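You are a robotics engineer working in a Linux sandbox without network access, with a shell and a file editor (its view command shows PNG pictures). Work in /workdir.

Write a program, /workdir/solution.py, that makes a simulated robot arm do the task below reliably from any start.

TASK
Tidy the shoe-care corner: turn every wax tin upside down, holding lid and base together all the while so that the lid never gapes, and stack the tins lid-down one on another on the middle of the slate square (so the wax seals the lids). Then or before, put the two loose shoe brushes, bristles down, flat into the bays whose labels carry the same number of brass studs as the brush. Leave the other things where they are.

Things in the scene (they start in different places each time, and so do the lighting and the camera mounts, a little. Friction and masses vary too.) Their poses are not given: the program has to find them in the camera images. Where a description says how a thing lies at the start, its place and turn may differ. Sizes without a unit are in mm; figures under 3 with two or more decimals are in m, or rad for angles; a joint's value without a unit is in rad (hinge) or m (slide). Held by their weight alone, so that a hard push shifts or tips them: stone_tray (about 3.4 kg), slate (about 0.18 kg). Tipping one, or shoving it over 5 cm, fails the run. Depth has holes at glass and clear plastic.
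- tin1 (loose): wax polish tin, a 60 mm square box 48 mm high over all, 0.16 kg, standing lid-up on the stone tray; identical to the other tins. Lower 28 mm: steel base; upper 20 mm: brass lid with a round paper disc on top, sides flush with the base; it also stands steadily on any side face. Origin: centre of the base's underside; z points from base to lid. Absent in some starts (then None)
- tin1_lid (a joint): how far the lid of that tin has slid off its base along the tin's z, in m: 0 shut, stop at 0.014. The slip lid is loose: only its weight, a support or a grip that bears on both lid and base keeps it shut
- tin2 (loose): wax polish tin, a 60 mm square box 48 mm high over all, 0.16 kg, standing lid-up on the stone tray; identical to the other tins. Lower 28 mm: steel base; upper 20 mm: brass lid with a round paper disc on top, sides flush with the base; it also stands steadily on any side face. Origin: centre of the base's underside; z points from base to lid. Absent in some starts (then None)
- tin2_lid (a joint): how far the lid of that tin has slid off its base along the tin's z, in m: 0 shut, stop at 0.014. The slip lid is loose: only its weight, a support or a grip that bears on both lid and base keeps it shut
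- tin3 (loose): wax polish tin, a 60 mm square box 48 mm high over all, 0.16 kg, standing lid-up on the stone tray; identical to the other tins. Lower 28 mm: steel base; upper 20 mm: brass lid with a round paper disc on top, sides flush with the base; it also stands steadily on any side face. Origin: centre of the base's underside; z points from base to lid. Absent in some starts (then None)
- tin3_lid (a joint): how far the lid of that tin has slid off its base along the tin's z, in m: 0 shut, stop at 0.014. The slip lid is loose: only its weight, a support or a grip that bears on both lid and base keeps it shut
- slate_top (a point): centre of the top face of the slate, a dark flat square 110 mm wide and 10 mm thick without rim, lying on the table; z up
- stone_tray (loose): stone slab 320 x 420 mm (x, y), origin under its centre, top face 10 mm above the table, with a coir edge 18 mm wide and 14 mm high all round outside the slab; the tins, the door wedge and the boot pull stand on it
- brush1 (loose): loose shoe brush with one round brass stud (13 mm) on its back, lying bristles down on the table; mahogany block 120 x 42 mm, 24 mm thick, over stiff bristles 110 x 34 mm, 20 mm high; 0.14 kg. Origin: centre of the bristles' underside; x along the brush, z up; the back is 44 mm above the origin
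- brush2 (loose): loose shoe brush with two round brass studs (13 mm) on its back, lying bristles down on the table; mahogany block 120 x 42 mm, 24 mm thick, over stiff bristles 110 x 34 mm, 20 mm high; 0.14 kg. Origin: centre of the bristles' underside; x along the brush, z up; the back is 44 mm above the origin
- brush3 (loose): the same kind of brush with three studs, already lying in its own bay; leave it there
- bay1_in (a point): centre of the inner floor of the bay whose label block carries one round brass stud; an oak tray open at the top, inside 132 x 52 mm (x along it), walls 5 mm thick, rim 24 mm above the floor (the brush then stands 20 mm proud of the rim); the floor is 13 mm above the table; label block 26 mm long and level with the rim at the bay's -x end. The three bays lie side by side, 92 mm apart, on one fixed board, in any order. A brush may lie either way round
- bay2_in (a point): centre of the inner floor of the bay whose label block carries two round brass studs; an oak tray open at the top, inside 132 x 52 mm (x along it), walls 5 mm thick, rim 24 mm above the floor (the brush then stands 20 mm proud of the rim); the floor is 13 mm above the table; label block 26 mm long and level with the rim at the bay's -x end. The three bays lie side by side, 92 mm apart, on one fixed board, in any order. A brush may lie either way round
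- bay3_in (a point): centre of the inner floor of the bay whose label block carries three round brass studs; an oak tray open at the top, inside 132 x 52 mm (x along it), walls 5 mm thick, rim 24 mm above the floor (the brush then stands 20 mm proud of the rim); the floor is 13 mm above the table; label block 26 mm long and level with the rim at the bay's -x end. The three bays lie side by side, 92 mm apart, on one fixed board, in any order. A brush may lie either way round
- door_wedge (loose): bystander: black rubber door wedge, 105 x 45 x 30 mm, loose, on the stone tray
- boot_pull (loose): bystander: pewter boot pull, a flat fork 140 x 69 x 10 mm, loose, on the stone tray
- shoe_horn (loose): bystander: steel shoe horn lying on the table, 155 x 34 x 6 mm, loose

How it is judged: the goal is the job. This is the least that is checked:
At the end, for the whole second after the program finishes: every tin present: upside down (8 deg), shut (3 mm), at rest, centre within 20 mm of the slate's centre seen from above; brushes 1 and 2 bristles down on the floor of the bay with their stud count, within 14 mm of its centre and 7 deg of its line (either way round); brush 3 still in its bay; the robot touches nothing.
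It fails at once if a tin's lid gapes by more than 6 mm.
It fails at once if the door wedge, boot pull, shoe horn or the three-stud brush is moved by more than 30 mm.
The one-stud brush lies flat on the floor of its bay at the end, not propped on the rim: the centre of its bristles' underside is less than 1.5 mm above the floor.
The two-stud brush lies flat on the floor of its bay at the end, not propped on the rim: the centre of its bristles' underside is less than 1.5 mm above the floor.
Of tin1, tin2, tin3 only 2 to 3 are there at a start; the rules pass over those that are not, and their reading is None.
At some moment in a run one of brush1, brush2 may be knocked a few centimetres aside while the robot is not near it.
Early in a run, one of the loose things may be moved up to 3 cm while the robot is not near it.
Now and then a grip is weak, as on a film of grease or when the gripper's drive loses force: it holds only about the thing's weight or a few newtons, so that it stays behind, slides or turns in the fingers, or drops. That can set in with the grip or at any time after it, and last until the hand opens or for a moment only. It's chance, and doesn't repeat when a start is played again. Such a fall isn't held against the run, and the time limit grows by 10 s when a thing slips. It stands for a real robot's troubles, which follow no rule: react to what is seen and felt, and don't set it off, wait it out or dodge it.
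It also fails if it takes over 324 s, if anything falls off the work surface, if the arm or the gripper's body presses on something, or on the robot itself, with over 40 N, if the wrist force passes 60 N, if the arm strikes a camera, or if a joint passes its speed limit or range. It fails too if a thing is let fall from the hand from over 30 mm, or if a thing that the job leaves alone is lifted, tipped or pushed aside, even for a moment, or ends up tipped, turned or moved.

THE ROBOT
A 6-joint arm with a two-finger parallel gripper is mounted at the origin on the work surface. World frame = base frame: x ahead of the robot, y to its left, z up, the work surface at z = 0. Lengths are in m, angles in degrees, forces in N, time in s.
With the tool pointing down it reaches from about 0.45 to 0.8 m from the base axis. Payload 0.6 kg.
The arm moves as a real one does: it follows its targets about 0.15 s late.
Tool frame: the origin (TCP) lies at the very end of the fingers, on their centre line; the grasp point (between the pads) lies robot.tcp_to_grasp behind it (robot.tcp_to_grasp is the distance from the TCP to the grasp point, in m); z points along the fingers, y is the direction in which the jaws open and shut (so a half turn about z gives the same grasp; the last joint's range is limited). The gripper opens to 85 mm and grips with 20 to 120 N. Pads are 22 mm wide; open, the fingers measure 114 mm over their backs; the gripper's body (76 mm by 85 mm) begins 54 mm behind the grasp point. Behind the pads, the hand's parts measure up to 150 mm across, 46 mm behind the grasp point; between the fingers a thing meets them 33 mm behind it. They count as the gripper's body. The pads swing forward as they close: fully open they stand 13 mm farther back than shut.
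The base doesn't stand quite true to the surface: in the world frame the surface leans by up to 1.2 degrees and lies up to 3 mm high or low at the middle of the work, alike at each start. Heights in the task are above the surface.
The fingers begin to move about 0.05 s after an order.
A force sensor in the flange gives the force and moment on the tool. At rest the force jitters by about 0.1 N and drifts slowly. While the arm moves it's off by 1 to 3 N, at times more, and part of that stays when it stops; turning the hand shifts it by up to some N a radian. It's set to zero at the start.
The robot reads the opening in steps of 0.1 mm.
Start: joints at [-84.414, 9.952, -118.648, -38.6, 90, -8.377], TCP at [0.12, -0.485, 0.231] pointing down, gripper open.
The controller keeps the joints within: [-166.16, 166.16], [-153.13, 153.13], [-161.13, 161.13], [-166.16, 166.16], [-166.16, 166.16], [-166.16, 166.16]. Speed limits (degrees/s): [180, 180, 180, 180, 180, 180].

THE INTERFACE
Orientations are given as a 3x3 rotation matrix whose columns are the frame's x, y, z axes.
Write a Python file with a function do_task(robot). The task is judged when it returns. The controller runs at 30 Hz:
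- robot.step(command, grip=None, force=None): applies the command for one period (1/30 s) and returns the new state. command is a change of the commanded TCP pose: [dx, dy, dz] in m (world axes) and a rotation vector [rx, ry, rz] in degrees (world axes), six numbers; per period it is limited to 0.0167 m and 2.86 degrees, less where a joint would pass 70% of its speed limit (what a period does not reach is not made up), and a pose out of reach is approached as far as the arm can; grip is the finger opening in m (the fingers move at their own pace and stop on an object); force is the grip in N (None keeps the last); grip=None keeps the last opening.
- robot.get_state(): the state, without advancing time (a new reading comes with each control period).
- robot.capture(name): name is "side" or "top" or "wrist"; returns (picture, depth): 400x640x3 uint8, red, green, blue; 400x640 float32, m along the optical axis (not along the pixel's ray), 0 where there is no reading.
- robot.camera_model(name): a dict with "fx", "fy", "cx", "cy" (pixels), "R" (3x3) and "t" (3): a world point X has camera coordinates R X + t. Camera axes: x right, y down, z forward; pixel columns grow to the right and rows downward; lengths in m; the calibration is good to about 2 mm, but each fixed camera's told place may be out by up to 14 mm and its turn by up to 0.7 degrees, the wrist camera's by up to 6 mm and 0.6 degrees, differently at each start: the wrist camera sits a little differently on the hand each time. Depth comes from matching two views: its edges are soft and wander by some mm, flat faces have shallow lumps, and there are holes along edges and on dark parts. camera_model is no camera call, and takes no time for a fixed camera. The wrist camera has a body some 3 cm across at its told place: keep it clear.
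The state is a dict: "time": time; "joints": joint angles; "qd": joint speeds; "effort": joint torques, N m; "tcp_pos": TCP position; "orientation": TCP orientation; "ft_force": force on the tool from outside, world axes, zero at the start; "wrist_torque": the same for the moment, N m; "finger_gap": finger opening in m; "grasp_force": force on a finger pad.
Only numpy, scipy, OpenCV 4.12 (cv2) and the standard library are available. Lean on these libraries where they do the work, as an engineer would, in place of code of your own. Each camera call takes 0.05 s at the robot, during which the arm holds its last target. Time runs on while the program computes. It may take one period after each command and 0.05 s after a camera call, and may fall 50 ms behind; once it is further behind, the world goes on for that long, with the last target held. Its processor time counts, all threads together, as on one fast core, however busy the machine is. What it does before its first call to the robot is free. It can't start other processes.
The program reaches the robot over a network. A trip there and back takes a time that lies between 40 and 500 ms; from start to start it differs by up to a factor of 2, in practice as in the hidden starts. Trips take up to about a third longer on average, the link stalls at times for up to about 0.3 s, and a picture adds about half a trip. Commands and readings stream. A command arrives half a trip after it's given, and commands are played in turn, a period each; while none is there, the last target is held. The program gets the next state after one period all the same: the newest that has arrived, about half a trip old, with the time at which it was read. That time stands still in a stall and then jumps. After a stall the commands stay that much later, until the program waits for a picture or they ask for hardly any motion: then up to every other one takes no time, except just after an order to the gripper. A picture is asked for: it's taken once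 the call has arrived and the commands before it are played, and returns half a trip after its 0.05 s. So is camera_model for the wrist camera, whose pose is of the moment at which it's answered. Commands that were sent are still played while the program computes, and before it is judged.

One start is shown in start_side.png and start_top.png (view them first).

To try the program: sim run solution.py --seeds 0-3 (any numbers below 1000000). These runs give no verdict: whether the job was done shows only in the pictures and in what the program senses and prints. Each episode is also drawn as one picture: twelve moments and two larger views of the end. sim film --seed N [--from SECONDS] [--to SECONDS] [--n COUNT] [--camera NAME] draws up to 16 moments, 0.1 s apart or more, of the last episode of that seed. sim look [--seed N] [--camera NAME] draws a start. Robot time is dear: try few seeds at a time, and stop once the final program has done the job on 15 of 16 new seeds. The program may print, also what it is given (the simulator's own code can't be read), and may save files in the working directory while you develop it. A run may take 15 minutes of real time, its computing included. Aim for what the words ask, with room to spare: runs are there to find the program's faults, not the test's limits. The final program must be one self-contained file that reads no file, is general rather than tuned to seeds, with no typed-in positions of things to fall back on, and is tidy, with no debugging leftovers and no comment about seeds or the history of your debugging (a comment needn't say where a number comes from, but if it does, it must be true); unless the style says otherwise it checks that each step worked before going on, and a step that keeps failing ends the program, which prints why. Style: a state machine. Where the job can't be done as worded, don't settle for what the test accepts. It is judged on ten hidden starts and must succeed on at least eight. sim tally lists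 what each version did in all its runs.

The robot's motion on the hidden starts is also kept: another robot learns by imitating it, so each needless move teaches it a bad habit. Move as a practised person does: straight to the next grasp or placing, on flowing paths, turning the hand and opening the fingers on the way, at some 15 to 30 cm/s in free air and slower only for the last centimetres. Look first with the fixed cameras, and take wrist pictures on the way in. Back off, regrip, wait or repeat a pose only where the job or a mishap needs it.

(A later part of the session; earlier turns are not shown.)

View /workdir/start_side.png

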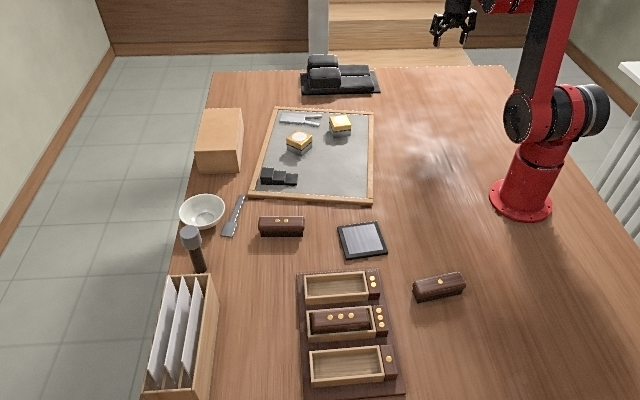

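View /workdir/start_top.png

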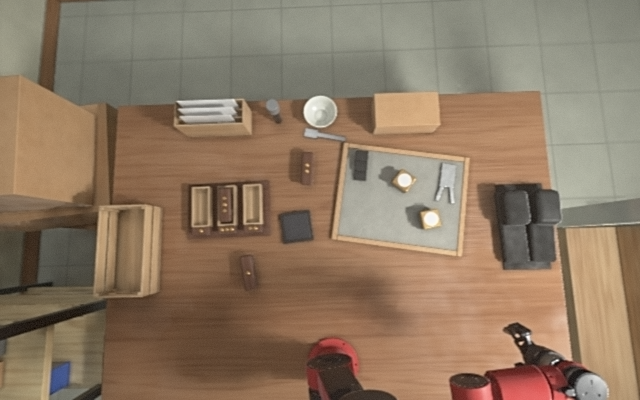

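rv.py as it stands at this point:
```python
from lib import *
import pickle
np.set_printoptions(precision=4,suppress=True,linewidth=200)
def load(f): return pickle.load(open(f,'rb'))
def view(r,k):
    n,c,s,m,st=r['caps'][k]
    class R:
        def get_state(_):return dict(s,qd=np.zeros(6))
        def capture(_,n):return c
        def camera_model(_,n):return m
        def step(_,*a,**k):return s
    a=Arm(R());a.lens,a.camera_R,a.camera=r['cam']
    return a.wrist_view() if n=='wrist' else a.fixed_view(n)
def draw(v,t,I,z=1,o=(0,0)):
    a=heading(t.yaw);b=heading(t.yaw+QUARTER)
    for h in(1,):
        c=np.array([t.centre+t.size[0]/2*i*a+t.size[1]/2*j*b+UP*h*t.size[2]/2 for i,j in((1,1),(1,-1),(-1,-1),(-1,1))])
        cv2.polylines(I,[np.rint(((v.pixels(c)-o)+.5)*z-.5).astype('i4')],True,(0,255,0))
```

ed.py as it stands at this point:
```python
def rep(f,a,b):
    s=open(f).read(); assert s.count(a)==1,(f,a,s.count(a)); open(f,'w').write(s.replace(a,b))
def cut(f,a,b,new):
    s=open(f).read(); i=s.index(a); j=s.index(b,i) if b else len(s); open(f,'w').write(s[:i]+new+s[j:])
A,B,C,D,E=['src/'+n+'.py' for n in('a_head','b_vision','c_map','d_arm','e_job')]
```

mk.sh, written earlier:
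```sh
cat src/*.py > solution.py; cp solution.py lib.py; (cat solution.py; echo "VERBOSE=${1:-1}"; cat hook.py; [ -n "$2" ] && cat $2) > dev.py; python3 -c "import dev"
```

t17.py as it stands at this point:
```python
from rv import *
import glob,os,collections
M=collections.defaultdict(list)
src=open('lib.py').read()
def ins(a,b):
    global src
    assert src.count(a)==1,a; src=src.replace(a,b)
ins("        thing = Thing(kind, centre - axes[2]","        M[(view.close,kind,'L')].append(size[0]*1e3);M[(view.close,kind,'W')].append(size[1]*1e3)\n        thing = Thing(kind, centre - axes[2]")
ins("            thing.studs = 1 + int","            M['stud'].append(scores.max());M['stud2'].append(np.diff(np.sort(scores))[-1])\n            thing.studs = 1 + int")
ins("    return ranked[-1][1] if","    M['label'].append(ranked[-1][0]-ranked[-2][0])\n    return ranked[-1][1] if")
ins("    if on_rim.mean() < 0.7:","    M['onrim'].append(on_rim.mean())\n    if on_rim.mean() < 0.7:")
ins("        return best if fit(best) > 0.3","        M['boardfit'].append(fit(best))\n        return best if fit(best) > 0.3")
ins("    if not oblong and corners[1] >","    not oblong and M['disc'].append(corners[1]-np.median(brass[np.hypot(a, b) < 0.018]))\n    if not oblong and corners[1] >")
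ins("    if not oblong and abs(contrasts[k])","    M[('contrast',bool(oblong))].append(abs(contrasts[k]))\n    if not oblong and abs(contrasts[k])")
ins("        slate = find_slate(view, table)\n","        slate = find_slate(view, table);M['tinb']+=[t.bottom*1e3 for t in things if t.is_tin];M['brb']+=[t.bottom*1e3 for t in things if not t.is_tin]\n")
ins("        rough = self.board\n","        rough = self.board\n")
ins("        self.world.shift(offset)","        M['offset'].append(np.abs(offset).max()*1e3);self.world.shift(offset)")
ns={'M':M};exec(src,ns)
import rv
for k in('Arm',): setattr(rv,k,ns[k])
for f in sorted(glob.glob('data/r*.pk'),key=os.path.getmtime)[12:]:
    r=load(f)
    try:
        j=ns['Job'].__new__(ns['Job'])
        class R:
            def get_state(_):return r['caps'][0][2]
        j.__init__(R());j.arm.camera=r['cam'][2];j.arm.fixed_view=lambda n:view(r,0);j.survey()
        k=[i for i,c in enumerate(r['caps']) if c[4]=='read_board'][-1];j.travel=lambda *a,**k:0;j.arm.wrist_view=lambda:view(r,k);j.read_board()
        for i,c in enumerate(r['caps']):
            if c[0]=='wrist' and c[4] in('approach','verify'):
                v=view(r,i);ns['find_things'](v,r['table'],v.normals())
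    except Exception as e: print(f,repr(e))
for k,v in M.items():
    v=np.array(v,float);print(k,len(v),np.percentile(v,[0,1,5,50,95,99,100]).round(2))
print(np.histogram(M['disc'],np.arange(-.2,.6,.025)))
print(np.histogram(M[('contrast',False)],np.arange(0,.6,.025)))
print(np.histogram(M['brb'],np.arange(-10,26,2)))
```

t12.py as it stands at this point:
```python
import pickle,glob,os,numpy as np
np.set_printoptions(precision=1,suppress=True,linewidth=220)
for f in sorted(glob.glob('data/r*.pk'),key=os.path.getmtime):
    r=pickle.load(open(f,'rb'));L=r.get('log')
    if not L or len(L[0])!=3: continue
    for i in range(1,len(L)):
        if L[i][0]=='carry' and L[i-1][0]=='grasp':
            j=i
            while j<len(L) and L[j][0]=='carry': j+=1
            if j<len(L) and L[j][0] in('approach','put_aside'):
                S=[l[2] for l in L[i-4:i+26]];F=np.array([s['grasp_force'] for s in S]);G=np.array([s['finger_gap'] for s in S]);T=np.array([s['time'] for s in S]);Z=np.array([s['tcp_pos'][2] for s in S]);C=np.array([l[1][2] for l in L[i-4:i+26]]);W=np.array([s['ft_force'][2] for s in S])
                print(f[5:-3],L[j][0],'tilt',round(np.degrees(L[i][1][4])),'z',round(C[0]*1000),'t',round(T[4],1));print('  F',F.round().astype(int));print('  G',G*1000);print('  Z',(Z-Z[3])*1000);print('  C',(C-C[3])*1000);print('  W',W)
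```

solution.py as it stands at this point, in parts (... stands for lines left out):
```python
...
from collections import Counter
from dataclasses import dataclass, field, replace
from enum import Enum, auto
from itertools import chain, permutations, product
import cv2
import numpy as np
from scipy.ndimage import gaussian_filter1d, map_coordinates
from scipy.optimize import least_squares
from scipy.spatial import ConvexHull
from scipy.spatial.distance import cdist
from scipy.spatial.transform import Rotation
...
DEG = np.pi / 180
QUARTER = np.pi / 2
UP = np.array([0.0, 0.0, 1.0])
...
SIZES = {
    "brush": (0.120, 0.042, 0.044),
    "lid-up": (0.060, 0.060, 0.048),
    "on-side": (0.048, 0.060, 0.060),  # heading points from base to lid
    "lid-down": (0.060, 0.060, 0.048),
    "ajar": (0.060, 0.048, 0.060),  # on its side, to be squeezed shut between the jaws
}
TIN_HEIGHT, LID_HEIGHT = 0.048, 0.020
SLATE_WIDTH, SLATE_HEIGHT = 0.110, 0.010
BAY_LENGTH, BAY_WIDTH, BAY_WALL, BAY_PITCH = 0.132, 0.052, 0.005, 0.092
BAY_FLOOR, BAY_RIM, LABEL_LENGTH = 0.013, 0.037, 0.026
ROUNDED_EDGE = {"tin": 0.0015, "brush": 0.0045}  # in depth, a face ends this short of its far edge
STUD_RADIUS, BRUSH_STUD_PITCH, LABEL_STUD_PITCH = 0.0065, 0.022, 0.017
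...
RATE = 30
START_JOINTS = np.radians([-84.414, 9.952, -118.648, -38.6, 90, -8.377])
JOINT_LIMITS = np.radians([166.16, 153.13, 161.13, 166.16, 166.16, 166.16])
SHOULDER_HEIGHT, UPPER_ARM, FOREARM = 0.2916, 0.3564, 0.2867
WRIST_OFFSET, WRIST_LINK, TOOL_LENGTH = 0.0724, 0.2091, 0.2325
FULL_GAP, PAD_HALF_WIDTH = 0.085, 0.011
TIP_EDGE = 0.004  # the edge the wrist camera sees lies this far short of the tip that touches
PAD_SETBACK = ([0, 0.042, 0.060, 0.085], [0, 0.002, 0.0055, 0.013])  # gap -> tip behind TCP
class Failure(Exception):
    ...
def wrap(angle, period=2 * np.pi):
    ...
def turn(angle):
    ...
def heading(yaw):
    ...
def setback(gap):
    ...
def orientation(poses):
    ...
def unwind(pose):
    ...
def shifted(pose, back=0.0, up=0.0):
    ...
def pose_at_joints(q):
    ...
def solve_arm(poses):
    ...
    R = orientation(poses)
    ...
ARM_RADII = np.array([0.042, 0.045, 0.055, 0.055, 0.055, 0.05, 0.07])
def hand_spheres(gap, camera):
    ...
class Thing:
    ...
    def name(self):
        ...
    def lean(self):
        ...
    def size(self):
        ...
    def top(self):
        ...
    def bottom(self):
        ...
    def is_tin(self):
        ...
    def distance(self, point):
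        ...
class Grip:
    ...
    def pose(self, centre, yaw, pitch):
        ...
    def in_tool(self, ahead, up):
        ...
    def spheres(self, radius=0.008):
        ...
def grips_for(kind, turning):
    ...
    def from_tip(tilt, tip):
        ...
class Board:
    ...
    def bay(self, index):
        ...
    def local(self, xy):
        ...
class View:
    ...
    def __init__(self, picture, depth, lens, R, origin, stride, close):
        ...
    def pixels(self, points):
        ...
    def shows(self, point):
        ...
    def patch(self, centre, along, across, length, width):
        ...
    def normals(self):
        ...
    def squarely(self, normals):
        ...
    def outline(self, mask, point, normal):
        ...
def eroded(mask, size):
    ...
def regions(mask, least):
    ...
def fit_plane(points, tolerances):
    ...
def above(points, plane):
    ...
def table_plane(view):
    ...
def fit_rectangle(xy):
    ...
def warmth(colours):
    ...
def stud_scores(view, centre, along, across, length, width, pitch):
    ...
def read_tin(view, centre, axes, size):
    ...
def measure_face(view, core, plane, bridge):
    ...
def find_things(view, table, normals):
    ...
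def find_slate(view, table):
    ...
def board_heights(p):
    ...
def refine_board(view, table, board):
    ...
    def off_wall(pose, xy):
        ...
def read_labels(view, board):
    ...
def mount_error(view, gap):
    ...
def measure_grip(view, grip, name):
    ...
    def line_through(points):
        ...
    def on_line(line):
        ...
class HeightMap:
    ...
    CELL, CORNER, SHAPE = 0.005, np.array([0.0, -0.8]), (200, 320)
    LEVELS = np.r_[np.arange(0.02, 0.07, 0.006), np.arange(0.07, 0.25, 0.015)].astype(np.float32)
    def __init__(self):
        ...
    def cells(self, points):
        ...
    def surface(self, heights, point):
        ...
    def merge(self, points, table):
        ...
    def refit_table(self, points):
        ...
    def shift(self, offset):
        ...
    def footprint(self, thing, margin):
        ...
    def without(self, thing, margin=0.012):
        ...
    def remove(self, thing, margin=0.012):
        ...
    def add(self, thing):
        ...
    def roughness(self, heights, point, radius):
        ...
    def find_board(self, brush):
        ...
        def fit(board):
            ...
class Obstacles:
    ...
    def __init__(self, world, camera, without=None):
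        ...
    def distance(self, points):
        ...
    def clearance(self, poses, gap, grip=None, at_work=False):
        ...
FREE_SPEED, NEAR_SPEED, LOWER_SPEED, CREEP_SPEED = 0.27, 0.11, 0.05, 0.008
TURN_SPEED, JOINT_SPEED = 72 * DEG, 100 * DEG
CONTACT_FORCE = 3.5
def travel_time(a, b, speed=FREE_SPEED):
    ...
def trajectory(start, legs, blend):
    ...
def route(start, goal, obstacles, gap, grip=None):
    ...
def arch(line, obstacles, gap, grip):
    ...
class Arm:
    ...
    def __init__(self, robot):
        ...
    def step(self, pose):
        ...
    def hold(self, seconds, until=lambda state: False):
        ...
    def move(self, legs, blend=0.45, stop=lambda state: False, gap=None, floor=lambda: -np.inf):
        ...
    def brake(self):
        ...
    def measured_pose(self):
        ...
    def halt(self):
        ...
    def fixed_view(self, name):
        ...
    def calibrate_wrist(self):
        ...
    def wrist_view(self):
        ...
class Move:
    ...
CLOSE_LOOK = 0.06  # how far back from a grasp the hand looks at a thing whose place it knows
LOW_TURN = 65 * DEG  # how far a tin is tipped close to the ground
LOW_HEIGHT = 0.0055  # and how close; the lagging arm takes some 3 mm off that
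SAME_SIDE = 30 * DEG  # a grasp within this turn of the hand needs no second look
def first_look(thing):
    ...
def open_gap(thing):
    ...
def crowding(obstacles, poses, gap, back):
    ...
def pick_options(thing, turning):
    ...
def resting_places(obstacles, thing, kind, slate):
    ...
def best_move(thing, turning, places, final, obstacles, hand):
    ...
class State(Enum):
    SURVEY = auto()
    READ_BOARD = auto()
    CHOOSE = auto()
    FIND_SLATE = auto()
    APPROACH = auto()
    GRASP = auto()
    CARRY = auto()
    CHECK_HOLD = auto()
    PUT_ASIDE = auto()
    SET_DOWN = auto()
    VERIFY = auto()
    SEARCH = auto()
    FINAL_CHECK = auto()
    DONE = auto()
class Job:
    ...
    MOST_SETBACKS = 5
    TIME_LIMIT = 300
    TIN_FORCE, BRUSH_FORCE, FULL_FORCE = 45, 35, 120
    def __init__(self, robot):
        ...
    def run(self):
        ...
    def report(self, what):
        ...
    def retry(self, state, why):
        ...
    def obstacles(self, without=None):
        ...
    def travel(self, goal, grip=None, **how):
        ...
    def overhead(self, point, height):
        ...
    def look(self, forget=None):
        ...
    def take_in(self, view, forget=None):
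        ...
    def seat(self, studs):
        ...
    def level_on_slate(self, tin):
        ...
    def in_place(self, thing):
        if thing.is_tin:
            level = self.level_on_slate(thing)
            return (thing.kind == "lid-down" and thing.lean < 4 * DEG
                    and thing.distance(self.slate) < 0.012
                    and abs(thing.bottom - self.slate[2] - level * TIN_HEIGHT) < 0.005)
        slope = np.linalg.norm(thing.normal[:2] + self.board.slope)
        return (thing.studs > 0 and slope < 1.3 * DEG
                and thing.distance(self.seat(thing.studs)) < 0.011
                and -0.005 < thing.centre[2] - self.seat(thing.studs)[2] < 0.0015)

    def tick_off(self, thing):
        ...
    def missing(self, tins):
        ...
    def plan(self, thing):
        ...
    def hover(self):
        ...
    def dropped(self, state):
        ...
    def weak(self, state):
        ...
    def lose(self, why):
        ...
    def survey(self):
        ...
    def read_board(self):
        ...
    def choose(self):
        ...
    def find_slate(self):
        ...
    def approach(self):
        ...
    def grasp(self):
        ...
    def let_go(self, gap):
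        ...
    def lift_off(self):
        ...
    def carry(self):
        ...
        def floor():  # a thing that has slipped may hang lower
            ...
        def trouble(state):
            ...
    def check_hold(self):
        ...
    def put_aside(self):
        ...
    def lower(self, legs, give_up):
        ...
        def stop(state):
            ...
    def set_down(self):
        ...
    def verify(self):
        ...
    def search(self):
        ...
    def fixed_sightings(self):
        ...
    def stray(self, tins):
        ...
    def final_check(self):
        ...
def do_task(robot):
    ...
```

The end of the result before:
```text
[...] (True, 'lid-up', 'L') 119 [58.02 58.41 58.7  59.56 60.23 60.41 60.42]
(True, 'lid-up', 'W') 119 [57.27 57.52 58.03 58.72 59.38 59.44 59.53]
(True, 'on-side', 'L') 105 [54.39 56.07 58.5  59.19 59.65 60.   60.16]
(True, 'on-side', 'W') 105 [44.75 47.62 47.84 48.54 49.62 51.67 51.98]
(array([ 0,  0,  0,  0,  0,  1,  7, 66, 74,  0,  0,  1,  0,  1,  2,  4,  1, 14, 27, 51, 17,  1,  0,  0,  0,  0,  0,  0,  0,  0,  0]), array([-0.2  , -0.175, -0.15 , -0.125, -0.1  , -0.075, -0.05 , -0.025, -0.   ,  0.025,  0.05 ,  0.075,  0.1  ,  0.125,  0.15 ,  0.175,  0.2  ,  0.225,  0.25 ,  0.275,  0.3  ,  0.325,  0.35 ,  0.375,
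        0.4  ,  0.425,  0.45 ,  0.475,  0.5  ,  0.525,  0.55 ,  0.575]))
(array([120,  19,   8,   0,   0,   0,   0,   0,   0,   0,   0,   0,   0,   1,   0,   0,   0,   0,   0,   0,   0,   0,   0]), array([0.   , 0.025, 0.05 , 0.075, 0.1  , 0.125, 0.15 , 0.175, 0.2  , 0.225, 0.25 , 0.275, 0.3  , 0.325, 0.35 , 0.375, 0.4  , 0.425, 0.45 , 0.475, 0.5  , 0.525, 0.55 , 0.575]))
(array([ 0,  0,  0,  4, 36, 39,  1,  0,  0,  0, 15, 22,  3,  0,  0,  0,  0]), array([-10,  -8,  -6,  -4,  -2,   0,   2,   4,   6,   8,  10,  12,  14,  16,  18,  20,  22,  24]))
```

```bash
cd /workdir && python3 - <<'EOF'
s=open('t17.py').read()
s=s.replace("v=view(r,i);ns['find_things'](v,r['table'],v.normals())","v=view(r,i);T=ns['find_things'](v,r['table'],v.normals());[print(f,c[4],round(c[2]['time'],1),t.kind,t.centre,round(t.lean/DEG),np.linalg.norm(t.centre-c[2]['tcp_pos']).round(3)) for t in T if t.kind=='ajar']")
s=s.replace('''ns={'M':M}''','''ins("            things.append(thing)\\n","            things.append(thing);thing.sz=size*1e3\\n")
ins("        self.slate, self.slate_yaw = slate\\n        self.loose","        [(M['S'+t.name+'L'].append(t.sz[0]),M['S'+t.name+'W'].append(t.sz[1])) for t in tins+brushes]\\n        self.slate, self.slate_yaw = slate\\n        self.loose")
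ns={'M':M}''')
s=s.replace("for k,v in M.items():","for k,v in [(k,v) for k,v in M.items() if str(k)[0]=='S']:")
open('t18.py','w').write(s[:s.index("print(np.hist")])
EOF
python3 t18.py
```

```text
data/r15771960.pk approach 65.1 ajar [0.3899 0.1017 0.0292] 0 0.068
StinL 104 [53.51 54.46 55.6  59.42 63.92 67.75 68.26]
StinW 104 [49.57 50.34 51.   56.34 60.86 62.15 62.94]
SbrushL 120 [103.65 105.43 107.46 114.85 121.67 123.18 123.34]
SbrushW 120 [32.73 33.25 33.72 37.77 42.66 43.65 44.58]
```

```bash
cd /workdir && awk 'length>104' solution.py; md5sum solution.py; sim film --seed 307 --from 70.6 --to 75 --n 8 --camera wrist;  sim film --seed 302 --from 34.2 --to 39.5 --n 8 --camera wrist; sim film --seed 302 --from 60.4 --to 65.7 --n 8 --camera wrist; python3 -c "
import cv2,glob,os,numpy as np
f=sorted(glob.glob('pics/part_*'),key=os.path.getmtime)[-3:];cv2.imwrite('pics/f.png',np.vstack([cv2.resize(cv2.imread(x),(1200,450)) for x in f]))"; sim run solution.py --seeds 400-407 2>&1 | grep -v "drawn"
```

View /workdir/pics/f.png

```text
b898b03563a9b62058e8128e76ee5fde  solution.py
picture: /workdir/pics/part_6_307.png
picture: /workdir/pics/part_7_302.png
picture: /workdir/pics/part_8_302.png
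seed 400: ran (60.24 s, 0.68 s of it while the program computed)
  peaks (forces smoothed over 0.04 s; joint_speed as a share of its limit): {'wrist_N': 10.4, 'joint_speed': 0.56}
  printed:
    17.6 s: the grip on the brush gave way at the lift
    Done: the brushes lie in their bays and the tins are stacked lid-down on the slate.
seed 401: ran (77.21 s, 0.94 s of it while the program computed)
  peaks (forces smoothed over 0.04 s; joint_speed as a share of its limit): {'wrist_N': 7.9, 'joint_speed': 0.57}
  printed:
    68.1 s: the grip on the tin gave way at the lift
    Done: the brushes lie in their bays and the tins are stacked lid-down on the slate.
seed 402: ran (75.58 s, 0.89 s of it while the program computed)
  peaks (forces smoothed over 0.04 s; joint_speed as a share of its limit): {'wrist_N': 14.72, 'joint_speed': 0.56}
  printed:
    9.9 s: the grip on the brush weakened on the way
    10.2 s: the brush has shifted in the fingers
    Done: the brushes lie in their bays and the tins are stacked lid-down on the slate.
seed 403: ran (76.08 s, 0.92 s of it while the program computed)
  peaks (forces smoothed over 0.04 s; joint_speed as a share of its limit): {'wrist_N': 8.67, 'joint_speed': 0.53}
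  printed:
    21.3 s: the brush does not lie as it should
    35.7 s: the grip on the tin gave way at the lift
    Done: the brushes lie in their bays and the tins are stacked lid-down on the slate.
seed 404: ran (57.81 s, 0.62 s of it while the program computed)
  peaks (forces smoothed over 0.04 s; joint_speed as a share of its limit): {'wrist_N': 11.13, 'joint_speed': 0.57}
  printed:
    Done: the brushes lie in their bays and the tins are stacked lid-down on the slate.
seed 405: ran (75.19 s, 0.69 s of it while the program computed)
  peaks (forces smoothed over 0.04 s; joint_speed as a share of its limit): {'wrist_N': 8.14, 'joint_speed': 0.56}
  printed:
    34.8 s: the grip on the tin gave way at the lift
    Done: the brushes lie in their bays and the tins are stacked lid-down on the slate.
seed 406: ran (59.82 s, 0.66 s of it while the program computed)
  peaks (forces smoothed over 0.04 s; joint_speed as a share of its limit): {'wrist_N': 11.88, 'joint_speed': 0.57}
  printed:
    12.6 s: the brush does not lie as it should
    51.0 s: the grip on the tin gave way at the lift
    Done: the brushes lie in their bays and the tins are stacked lid-down on the slate.
seed 407: ran (70.98 s, 0.82 s of it while the program computed)
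  peaks (forces smoothed over 0.04 s; joint_speed as a share of its limit): {'wrist_N': 6.9, 'joint_speed': 0.55}
  printed:
    Done: the brushes lie in their bays and the tins are stacked lid-down on the slate.
8 run
```

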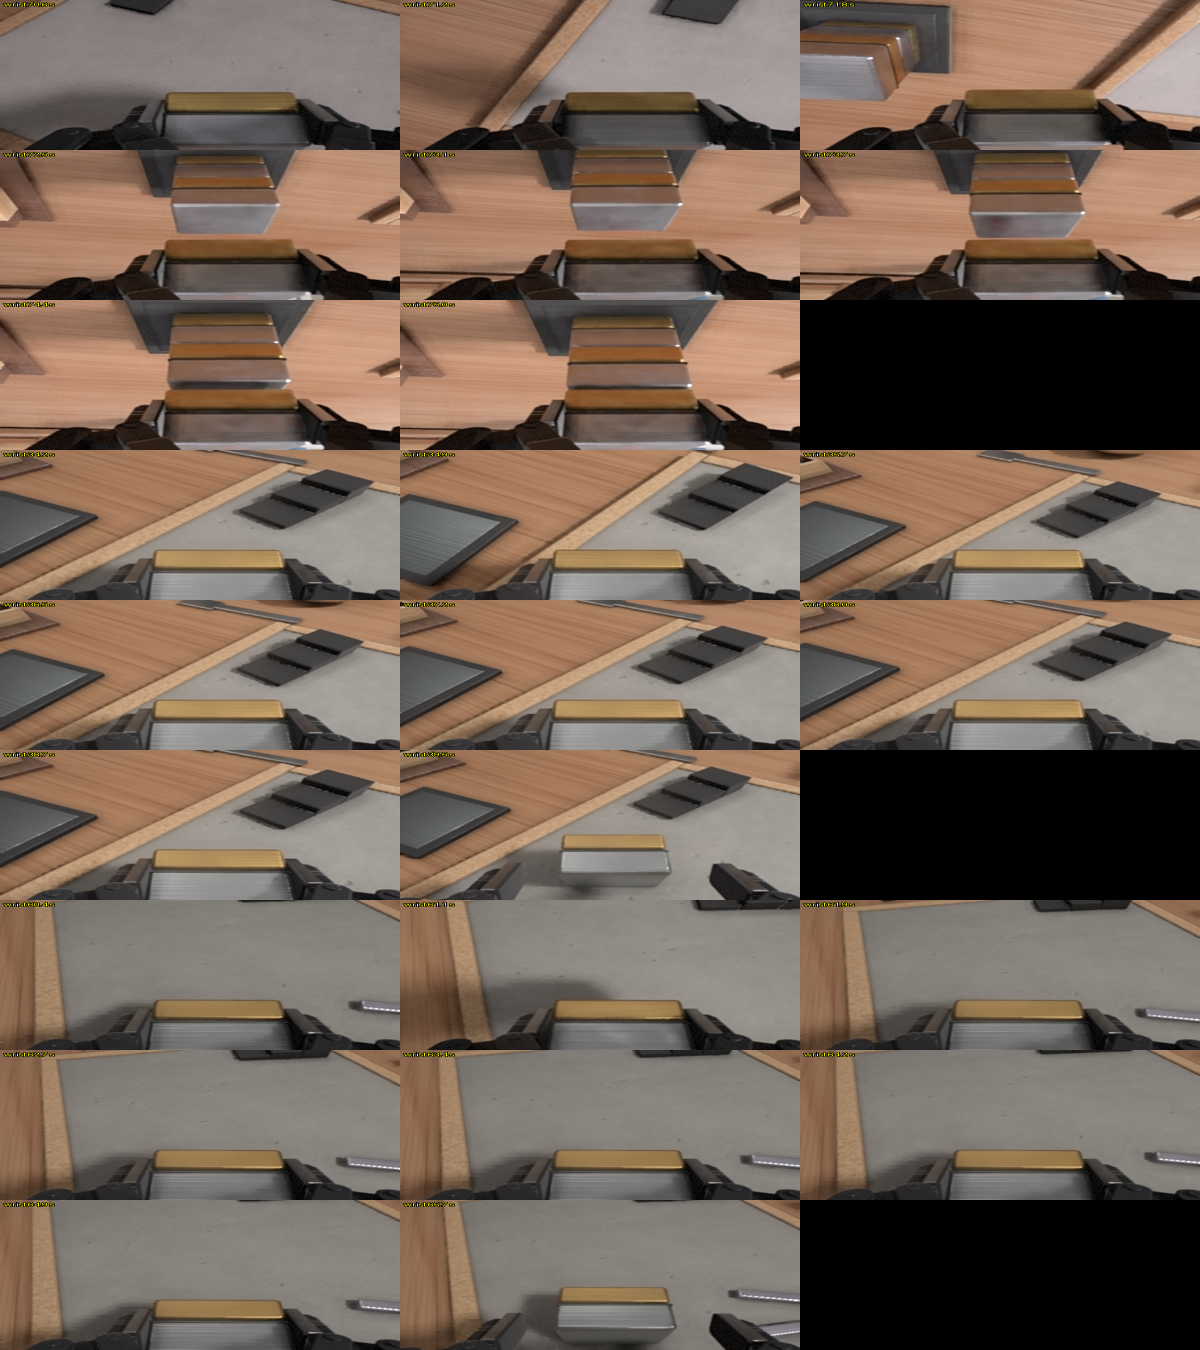

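```bash
cd /workdir && cat > fb.py <<'EOF'
def _fs(j): raise Failure('brushes only')
Job.find_slate=_fs
EOF
sh mk.sh 1 fb.py; sim run dev.py --seeds 403,406 | grep -E "seed|lie|verify|search|data|board"
```

```text
seed 403: ran (23.77 s, 0.39 s of it while the program computed)
    21.5 s: the brush does not lie as it should
    data/r17903121.pk
      0.3 read_board Board(centre=array([0.5407, 0.344 , 0.0141]), yaw=np.float64(0.02304612765810713), slope=array([ 0.0062, -0.0089]), labels=(2, 3, 1)) table [ 0.0134 -0.0081 -0.0026]
     11.7 verify brush [543.3 250.9  35.6] yaw 1.5 lean 0.5 s2 off [ 0.4 -1.1 -1.4]
     20.2 verify brush [539.6 435.5  37.1] yaw 1.3 lean 0.9 s1 off [ 1.  -0.5  1.8]
     21.5 search brush [539.8 434.5  35.1] yaw 1.5 lean 1.3 s1 ; brush [538.  341.6  36.2] yaw 1.4 lean 1.1 s3
seed 406: ran (22.28 s, 0.31 s of it while the program computed)
    data/r17903070.pk
      0.3 read_board Board(centre=array([0.4851, 0.3444, 0.014 ]), yaw=np.float64(0.04597626720184787), slope=array([ 0.0027, -0.0095]), labels=(3, 1, 2)) table [ 0.0092 -0.0084  0.0003]
     11.4 verify brush [481.6 435.4  35.5] yaw 2.6 lean 0.9 s2 off [ 0.8 -0.9  0.4]
     19.8 verify brush [484.3 343.3  35. ] yaw 2.7 lean 1.0 s1 off [-0.8 -1.1 -1.1]
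seed 403 drawn, picture: /workdir/pics/film_101_403.png
seed 406 drawn, picture: /workdir/pics/film_101_406.png
```

```bash
cd /workdir && cat > t19.py <<'EOF'
from rv import *
import glob,os
O=[]
for f in sorted(glob.glob('data/r*.pk'),key=os.path.getmtime)[12:]:
    r=load(f)
    try:
        j=Job.__new__(Job)
        class R:
            def get_state(_):return r['caps'][0][2]
        j.__init__(R());j.arm.camera=r['cam'][2];j.arm.fixed_view=lambda n:view(r,0);j.survey()
        k=[i for i,c in enumerate(r['caps']) if c[4]=='read_board'][-1];j.travel=lambda *a,**k:0;j.arm.wrist_view=lambda:view(r,k);j.read_board()
        for i,c in enumerate(r['caps']):
            if c[0]=='wrist' and c[4] in('verify',):
                v=view(r,i)
                for t in find_things(v,r['table'],v.normals()):
                    if t.studs in(1,2) and t.distance(c[2]['tcp_pos'])<.04:
                        d=t.centre-j.seat(t.studs);s=(t.normal[:2]+j.board.slope)@turn(j.board.yaw)/DEG
                        O.append([*np.abs(d[:2]@turn(j.board.yaw))*1e3,d[2]*1e3,*s,np.hypot(*s),abs(wrap(t.yaw-j.board.yaw,np.pi))/DEG])
    except Exception as e: print(f,repr(e))
print(len(O));print(np.percentile(O,[0,5,50,90,95,100],axis=0).round(2))
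EOF
python3 t19.py
```

```text
81
[[ 0.01  0.02 -2.92 -0.2  -0.43  0.04  0.  ]
 [ 0.05  0.03 -2.27 -0.15 -0.16  0.07  0.02]
 [ 0.67  0.52 -1.39  0.    0.21  0.24  0.19]
 [ 1.23  1.29 -0.46  0.1   0.47  0.49  0.51]
 [ 1.5   1.65  0.06  0.14  0.56  0.56  0.59]
 [ 2.33  1.81  1.78  0.2   0.72  0.73  0.83]]
```

```bash
cd /workdir && cat > p21.py <<'EOF'
from ed import *
rep(E,'''        slope = np.linalg.norm(thing.normal[:2] + self.board.slope)
        return (thing.studs > 0 and slope < 1.3 * DEG
''','''        # A brush that is propped on the rim slopes by 2 degrees or more, or lies askew.
        slope = np.linalg.norm(thing.normal[:2] + self.board.slope)
        askew = abs(wrap(thing.yaw - self.board.yaw, np.pi))
        return (thing.studs > 0 and slope < 1.3 * DEG and askew < 4 * DEG
''')
rep(E,"self.seat(thing.studs)[2] < 0.0015)","self.seat(thing.studs)[2] < 0.003)")
EOF
python3 p21.py; sh mk.sh 0; awk 'length>104' solution.py; md5sum solution.py; sim run solution.py --seeds 500-507 2>&1 | grep -v "drawn"
```

```text
a476dda82bc206037ae00ee9c3ecf4c1  solution.py
seed 500: ran (78.83 s, 0.92 s of it while the program computed)
  peaks (forces smoothed over 0.04 s; joint_speed as a share of its limit): {'wrist_N': 12.59, 'joint_speed': 0.56}
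  printed:
    62.3 s: the grip on the tin gave way at the lift
    Done: the brushes lie in their bays and the tins are stacked lid-down on the slate.
seed 501: ran (76.96 s, 0.92 s of it while the program computed)
  peaks (forces smoothed over 0.04 s; joint_speed as a share of its limit): {'wrist_N': 8.68, 'joint_speed': 0.56}
  printed:
    16.5 s: the grip on the brush gave way at the lift
    Done: the brushes lie in their bays and the tins are stacked lid-down on the slate.
seed 502: ran (62.85 s, 0.75 s of it while the program computed)
  peaks (forces smoothed over 0.04 s; joint_speed as a share of its limit): {'wrist_N': 11.91, 'joint_speed': 0.53}
  printed:
    29.3 s: the grip on the tin gave way at the lift
    Done: the brushes lie in their bays and the tins are stacked lid-down on the slate.
seed 503: ran (86.38 s, 0.94 s of it while the program computed)
  peaks (forces smoothed over 0.04 s; joint_speed as a share of its limit): {'wrist_N': 9.46, 'joint_speed': 0.56}
  printed:
    59.6 s: the grip on the tin gave way at the lift
    70.7 s: the grip on the tin weakened as it began to turn
    Done: the brushes lie in their bays and the tins are stacked lid-down on the slate.
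seed 504: ran (75.71 s, 0.97 s of it while the program computed)
  peaks (forces smoothed over 0.04 s; joint_speed as a share of its limit): {'wrist_N': 11.48, 'joint_speed': 0.56}
  printed:
    Done: the brushes lie in their bays and the tins are stacked lid-down on the slate.
seed 505: ran (57.69 s, 0.74 s of it while the program computed)
  peaks (forces smoothed over 0.04 s; joint_speed as a share of its limit): {'wrist_N': 6.56, 'joint_speed': 0.54}
  printed:
    Done: the brushes lie in their bays and the tins are stacked lid-down on the slate.
seed 506: ran (75.32 s, 0.93 s of it while the program computed)
  peaks (forces smoothed over 0.04 s; joint_speed as a share of its limit): {'wrist_N': 8.51, 'joint_speed': 0.57}
  printed:
    59.1 s: the grip on the tin gave way at the lift
    Done: the brushes lie in their bays and the tins are stacked lid-down on the slate.
seed 507: ran (74.79 s, 0.96 s of it while the program computed)
  peaks (forces smoothed over 0.04 s; joint_speed as a share of its limit): {'wrist_N': 8.62, 'joint_speed': 0.56}
  printed:
    8.5 s: the grip on the brush gave way at the lift
    30.9 s: the grip on the tin weakened on the way
    Done: the brushes lie in their bays and the tins are stacked lid-down on the slate.
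8 run
```

```bash
cd /workdir && sim run solution.py --seeds 508-515 2>&1 | grep -v "drawn"
```

```text
seed 508: ran (55.94 s, 0.73 s of it while the program computed)
  peaks (forces smoothed over 0.04 s; joint_speed as a share of its limit): {'wrist_N': 8.93, 'joint_speed': 0.56}
  printed:
    Done: the brushes lie in their bays and the tins are stacked lid-down on the slate.
seed 509: ran (71.08 s, 0.93 s of it while the program computed)
  peaks (forces smoothed over 0.04 s; joint_speed as a share of its limit): {'wrist_N': 10.51, 'joint_speed': 0.56}
  printed:
    Done: the brushes lie in their bays and the tins are stacked lid-down on the slate.
seed 510: ran (58.49 s, 0.76 s of it while the program computed)
  peaks (forces smoothed over 0.04 s; joint_speed as a share of its limit): {'wrist_N': 13.48, 'joint_speed': 0.57}
  printed:
    42.7 s: the grip on the tin gave way at the lift
    Done: the brushes lie in their bays and the tins are stacked lid-down on the slate.
seed 511: ran (57.35 s, 0.7 s of it while the program computed)
  peaks (forces smoothed over 0.04 s; joint_speed as a share of its limit): {'wrist_N': 10.23, 'joint_speed': 0.57}
  printed:
    Done: the brushes lie in their bays and the tins are stacked lid-down on the slate.
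seed 512: ran (84.13 s, 0.87 s of it while the program computed)
  peaks (forces smoothed over 0.04 s; joint_speed as a share of its limit): {'wrist_N': 10.34, 'joint_speed': 0.56}
  printed:
    33.9 s: the grip on the tin gave way at the lift
    37.8 s: the grip on the tin weakened as it began to turn
    Done: the brushes lie in their bays and the tins are stacked lid-down on the slate.
seed 513: ran (56.43 s, 0.74 s of it while the program computed)
  peaks (forces smoothed over 0.04 s; joint_speed as a share of its limit): {'wrist_N': 7.33, 'joint_speed': 0.56}
  printed:
    Done: the brushes lie in their bays and the tins are stacked lid-down on the slate.
seed 514: ran (77.25 s, 0.76 s of it while the program computed)
  peaks (forces smoothed over 0.04 s; joint_speed as a share of its limit): {'wrist_N': 11.19, 'joint_speed': 0.56}
  printed:
    33.6 s: the grip on the tin gave way at the lift
    Done: the brushes lie in their bays and the tins are stacked lid-down on the slate.
seed 515: ran (65.44 s, 0.65 s of it while the program computed)
  peaks (forces smoothed over 0.04 s; joint_speed as a share of its limit): {'wrist_N': 7.78, 'joint_speed': 0.56}
  printed:
    8.2 s: the grip on the brush gave way at the lift
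    10.9 s: the grip on the brush gave way at the lift
    56.4 s: the grip on the tin gave way at the lift
    Done: the brushes lie in their bays and the tins are stacked lid-down on the slate.
8 run
```

```bash
cd /workdir && sim film --seed 507 --from 28.6 --to 35.5 --n 16 --camera wrist; sim film --seed 503 --from 70.3 --to 75.5 --n 12 --camera wrist; sim film --seed 512 --from 37.4 --to 42.6 --n 12 --camera wrist; python3 - <<'EOF'
import cv2,glob,os,numpy as np
f=sorted(glob.glob('pics/part_*'),key=os.path.getmtime)[-3:];I=np.vstack([cv2.imread(x) for x in f]);cv2.imwrite('pics/f.png',cv2.resize(I,None,fx=.75,fy=.75,interpolation=cv2.INTER_AREA))
for h in (0,1):
    T=[]
    for s in range(500+8*h,508+8*h):
        I=cv2.imread(glob.glob(f'pics/film_*_{s}.png')[0]);a=cv2.resize(I[675:,:600],(400,300));b=cv2.resize(I[450:675,900:1200],(400,300),interpolation=cv2.INTER_CUBIC)
        t=np.hstack([a,b]);cv2.putText(t,str(s),(330,25),0,.8,(0,255,0),2);T.append(t)
    cv2.imwrite(f'pics/e{h}.png',np.vstack([np.hstack(T[i:i+2]) for i in range(0,8,2)]))
EOF
sim tally | tail -25
```

View /workdir/pics/f.png

View /workdir/pics/e0.png

View /workdir/pics/e1.png

```text
picture: /workdir/pics/part_9_507.png
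picture: /workdir/pics/part_10_503.png
picture: /workdir/pics/part_11_512.png
versions 1-10: 47 runs
version 11, dev.py: 4 runs, on seeds 30,34-36; peak wrist force 20 N, highest fall 20 mm, largest shift of a thing to be left alone 4 mm
version 12, dev.py: 8 runs, on seeds 40-47; peak wrist force 14 N, highest fall 0 mm, largest shift of a thing to be left alone 0 mm
version 13, solution.py: 8 runs, on seeds 100-107; peak wrist force 15 N, highest fall 0 mm, largest shift of a thing to be left alone 0 mm
version 14, dev.py: 1 runs, on seeds 106; peak wrist force 6 N, highest fall 0 mm, largest shift of a thing to be left alone 0 mm
version 15, solution.py: 9 runs, on seeds 106,200-207; peak wrist force 16 N, highest fall 1 mm, largest shift of a thing to be left alone 0 mm
version 16, dev.py: 1 runs, on seeds 200; peak wrist force 11 N, highest fall 0 mm, largest shift of a thing to be left alone 0 mm
version 17, dev.py: 4 runs, on seeds 200,207-209; peak wrist force 16 N, highest fall 0 mm, largest shift of a thing to be left alone 0 mm
version 18, solution.py: 8 runs, on seeds 300-307; peak wrist force 15 N, highest fall 0 mm, largest shift of a thing to be left alone 0 mm
version 19, dev.py: 1 runs, on seeds 301; peak wrist force 6 N, highest fall 0 mm, largest shift of a thing to be left alone 0 mm
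version 20, solution.py: 8 runs, on seeds 400-407; peak wrist force 15 N, highest fall 0 mm, largest shift of a thing to be left alone 0 mm
version 21, dev.py: 2 runs, on seeds 403,406; peak wrist force 10 N, highest fall 0 mm, largest shift of a thing to be left alone 0 mm
version 22, solution.py as it stands: 16 runs, on seeds 500-515; peak wrist force 14 N, highest fall 0 mm, largest shift of a thing to be left alone 0 mm
```

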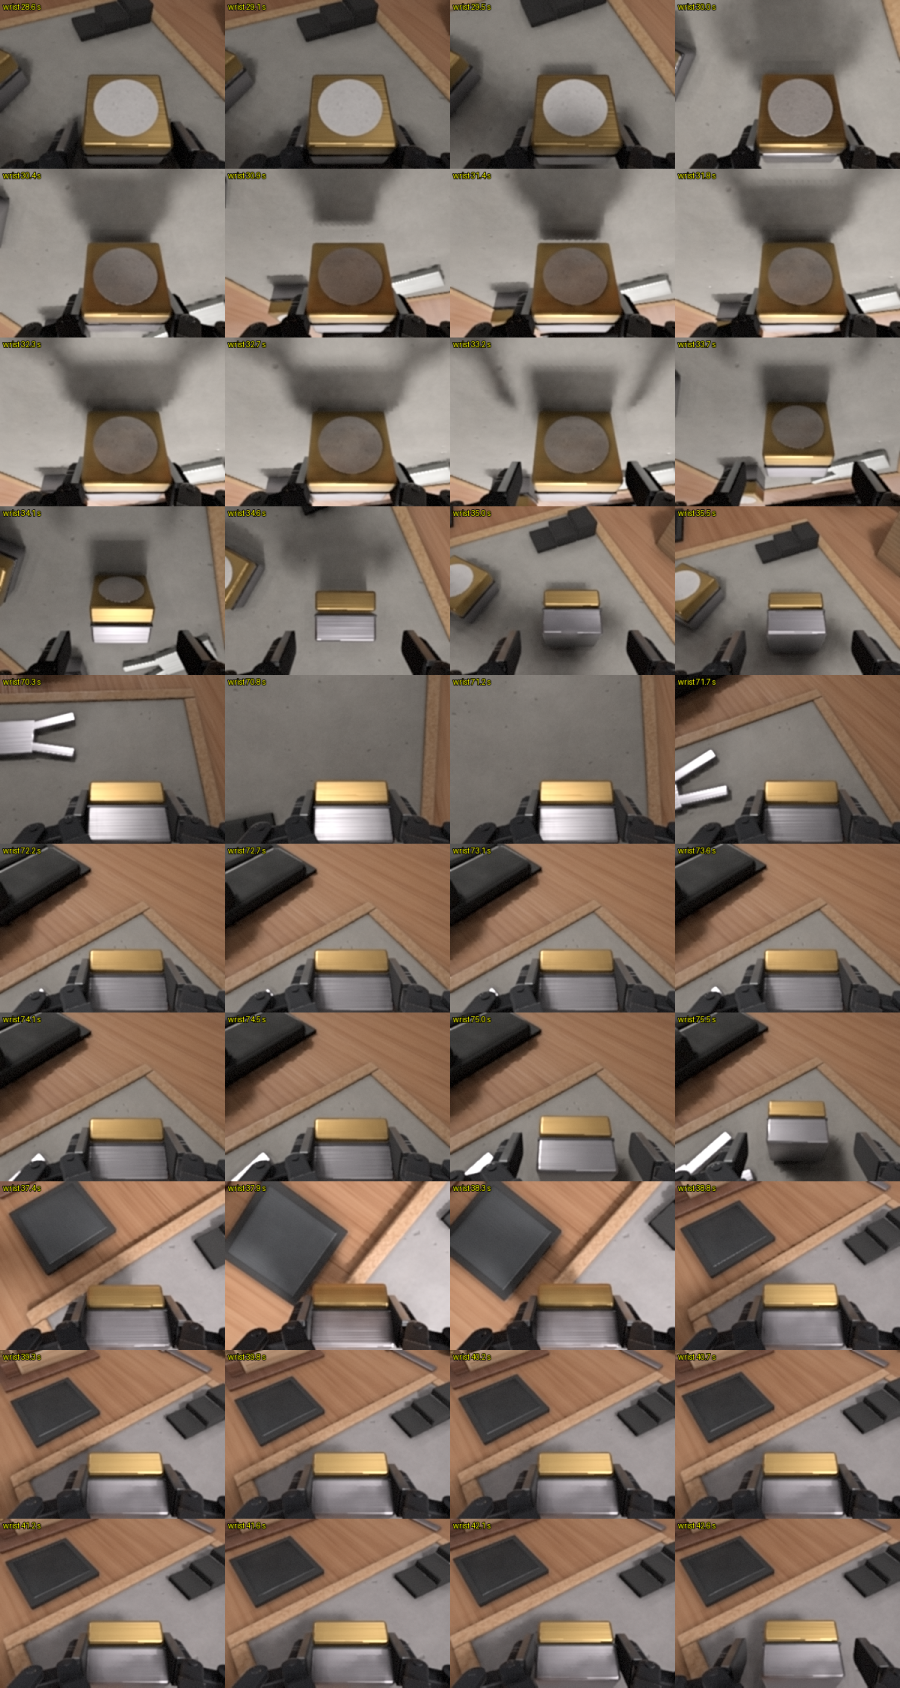

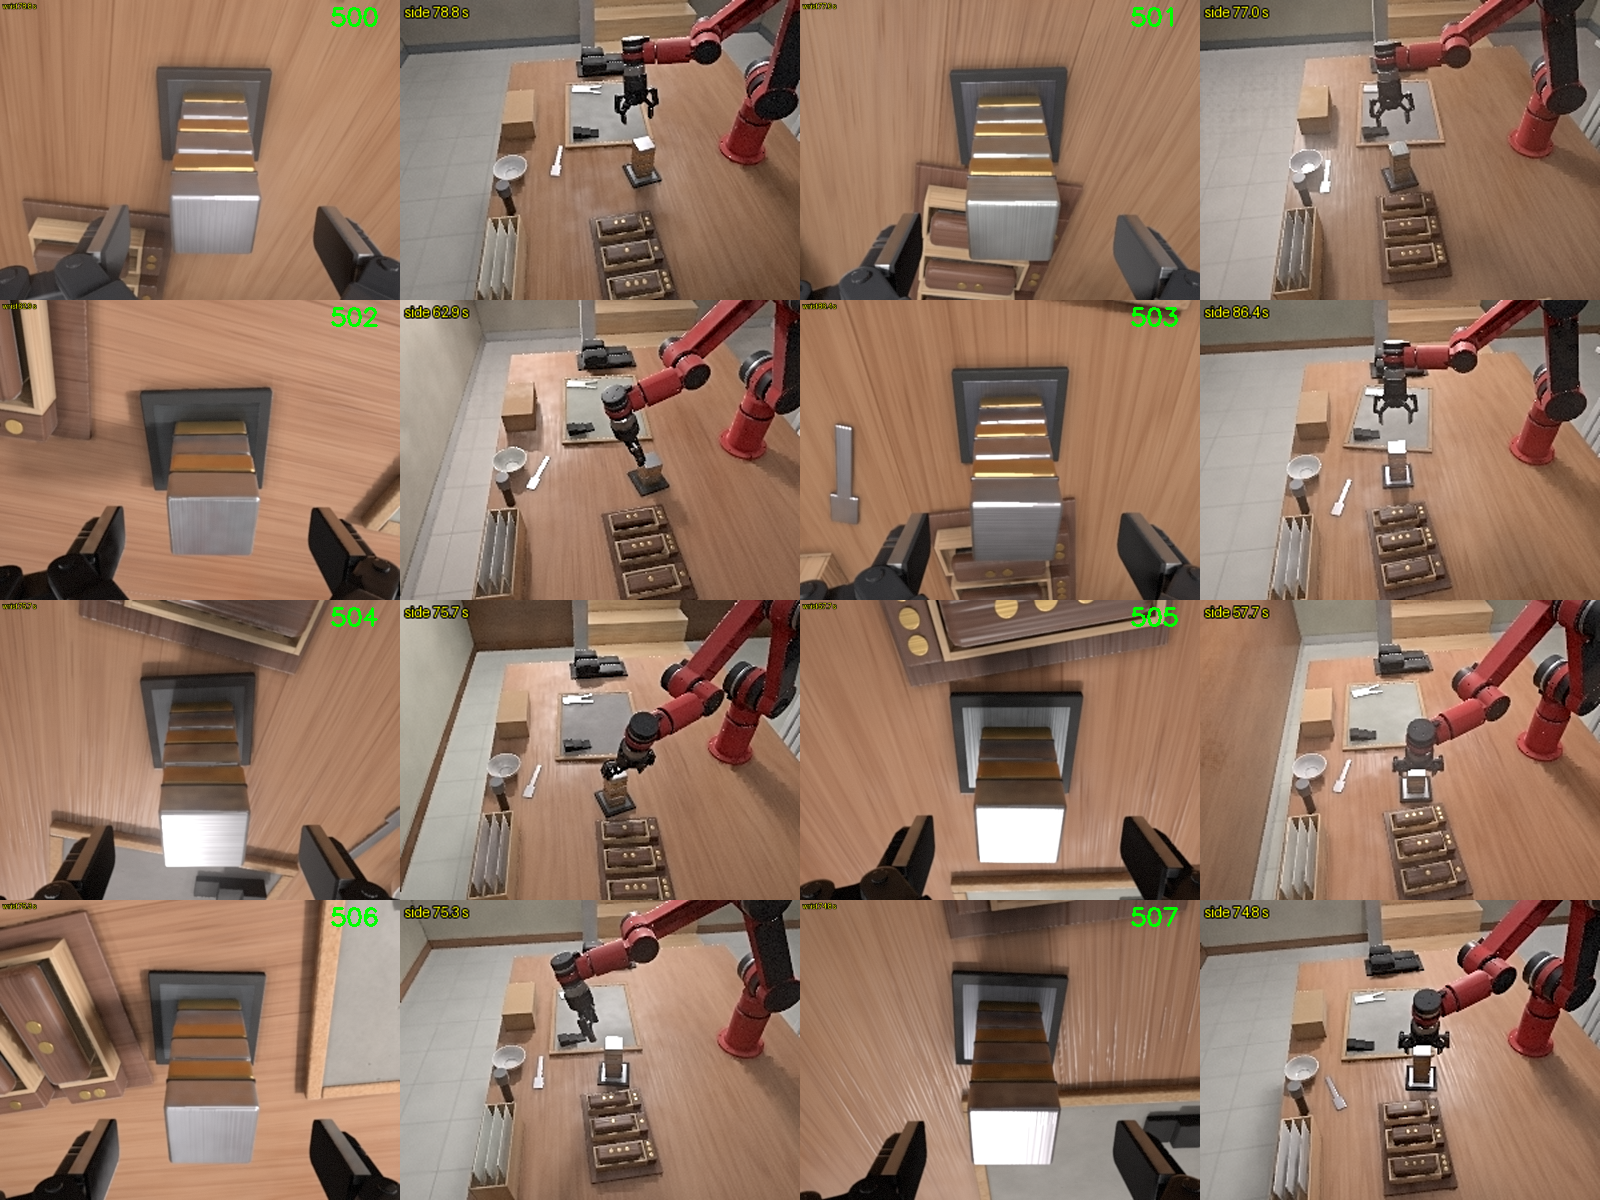

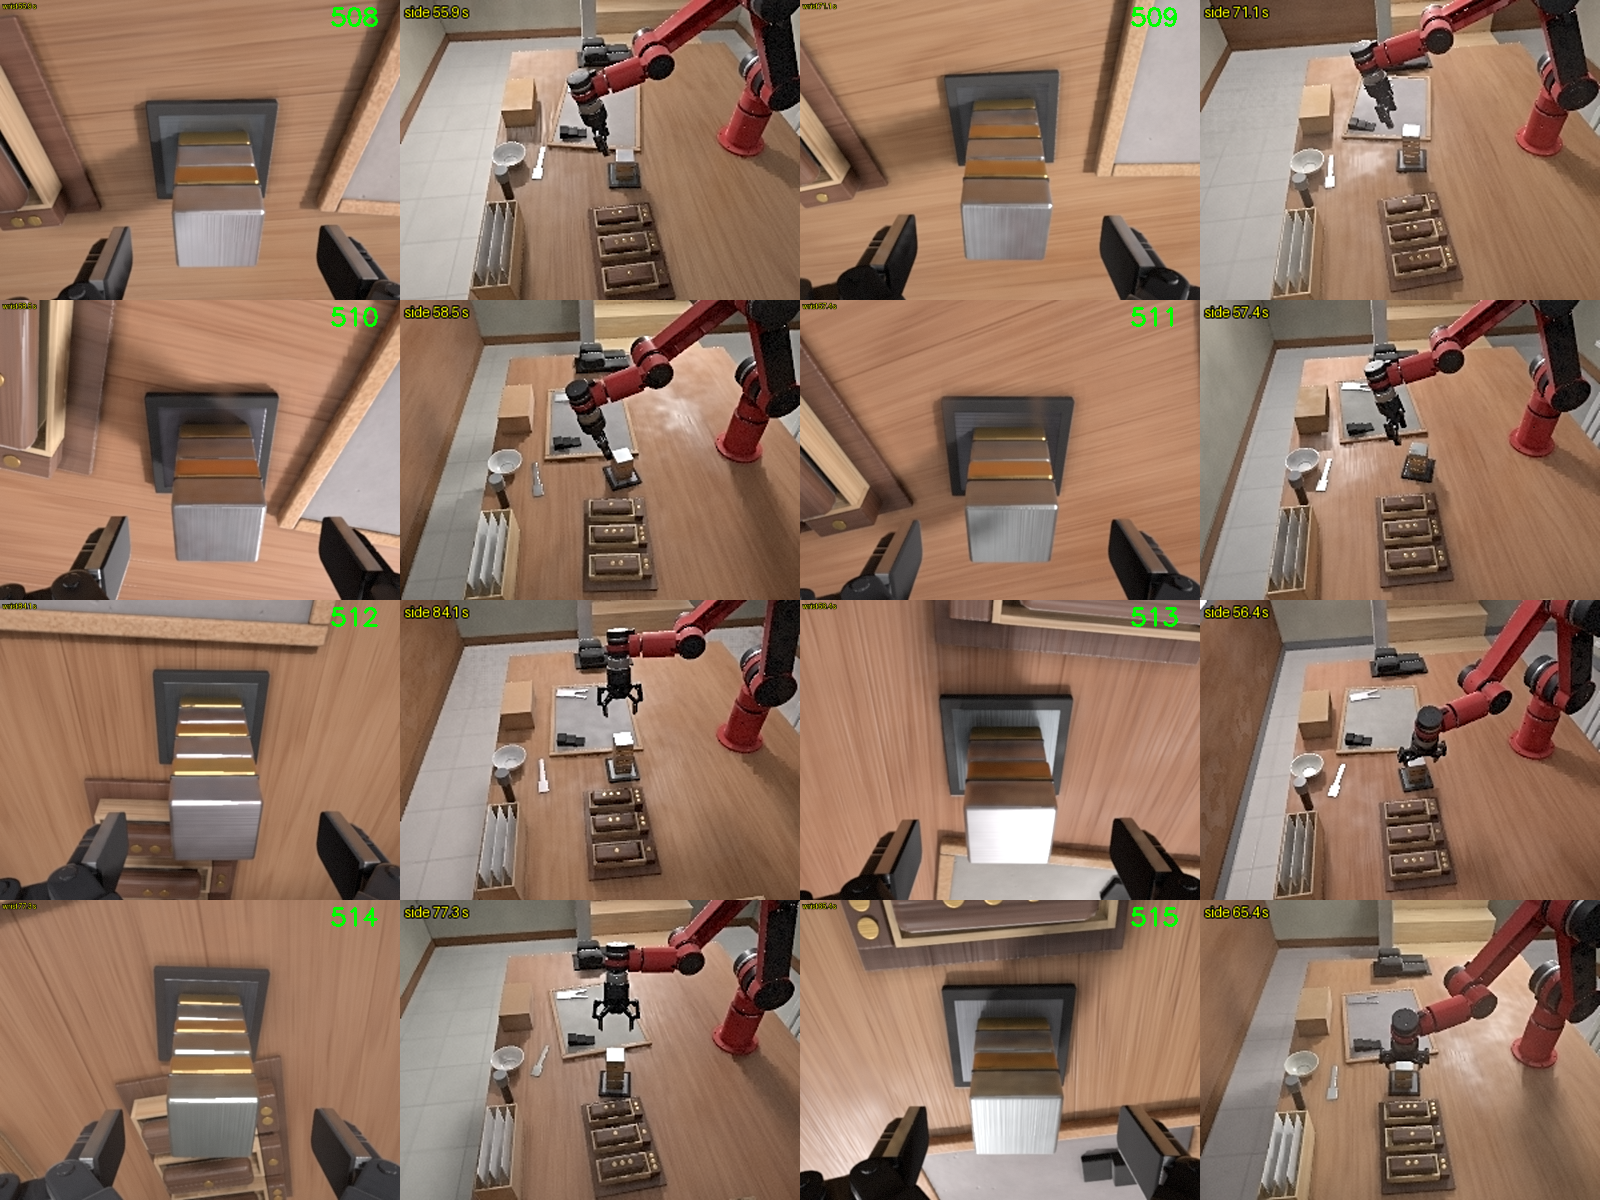

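```bash
cd /workdir && md5sum solution.py; grep -niE "seed|debug|open\(|pickle|todo" solution.py; wc -l solution.py
```

```text
a476dda82bc206037ae00ee9c3ecf4c1  solution.py
1539 solution.py
```

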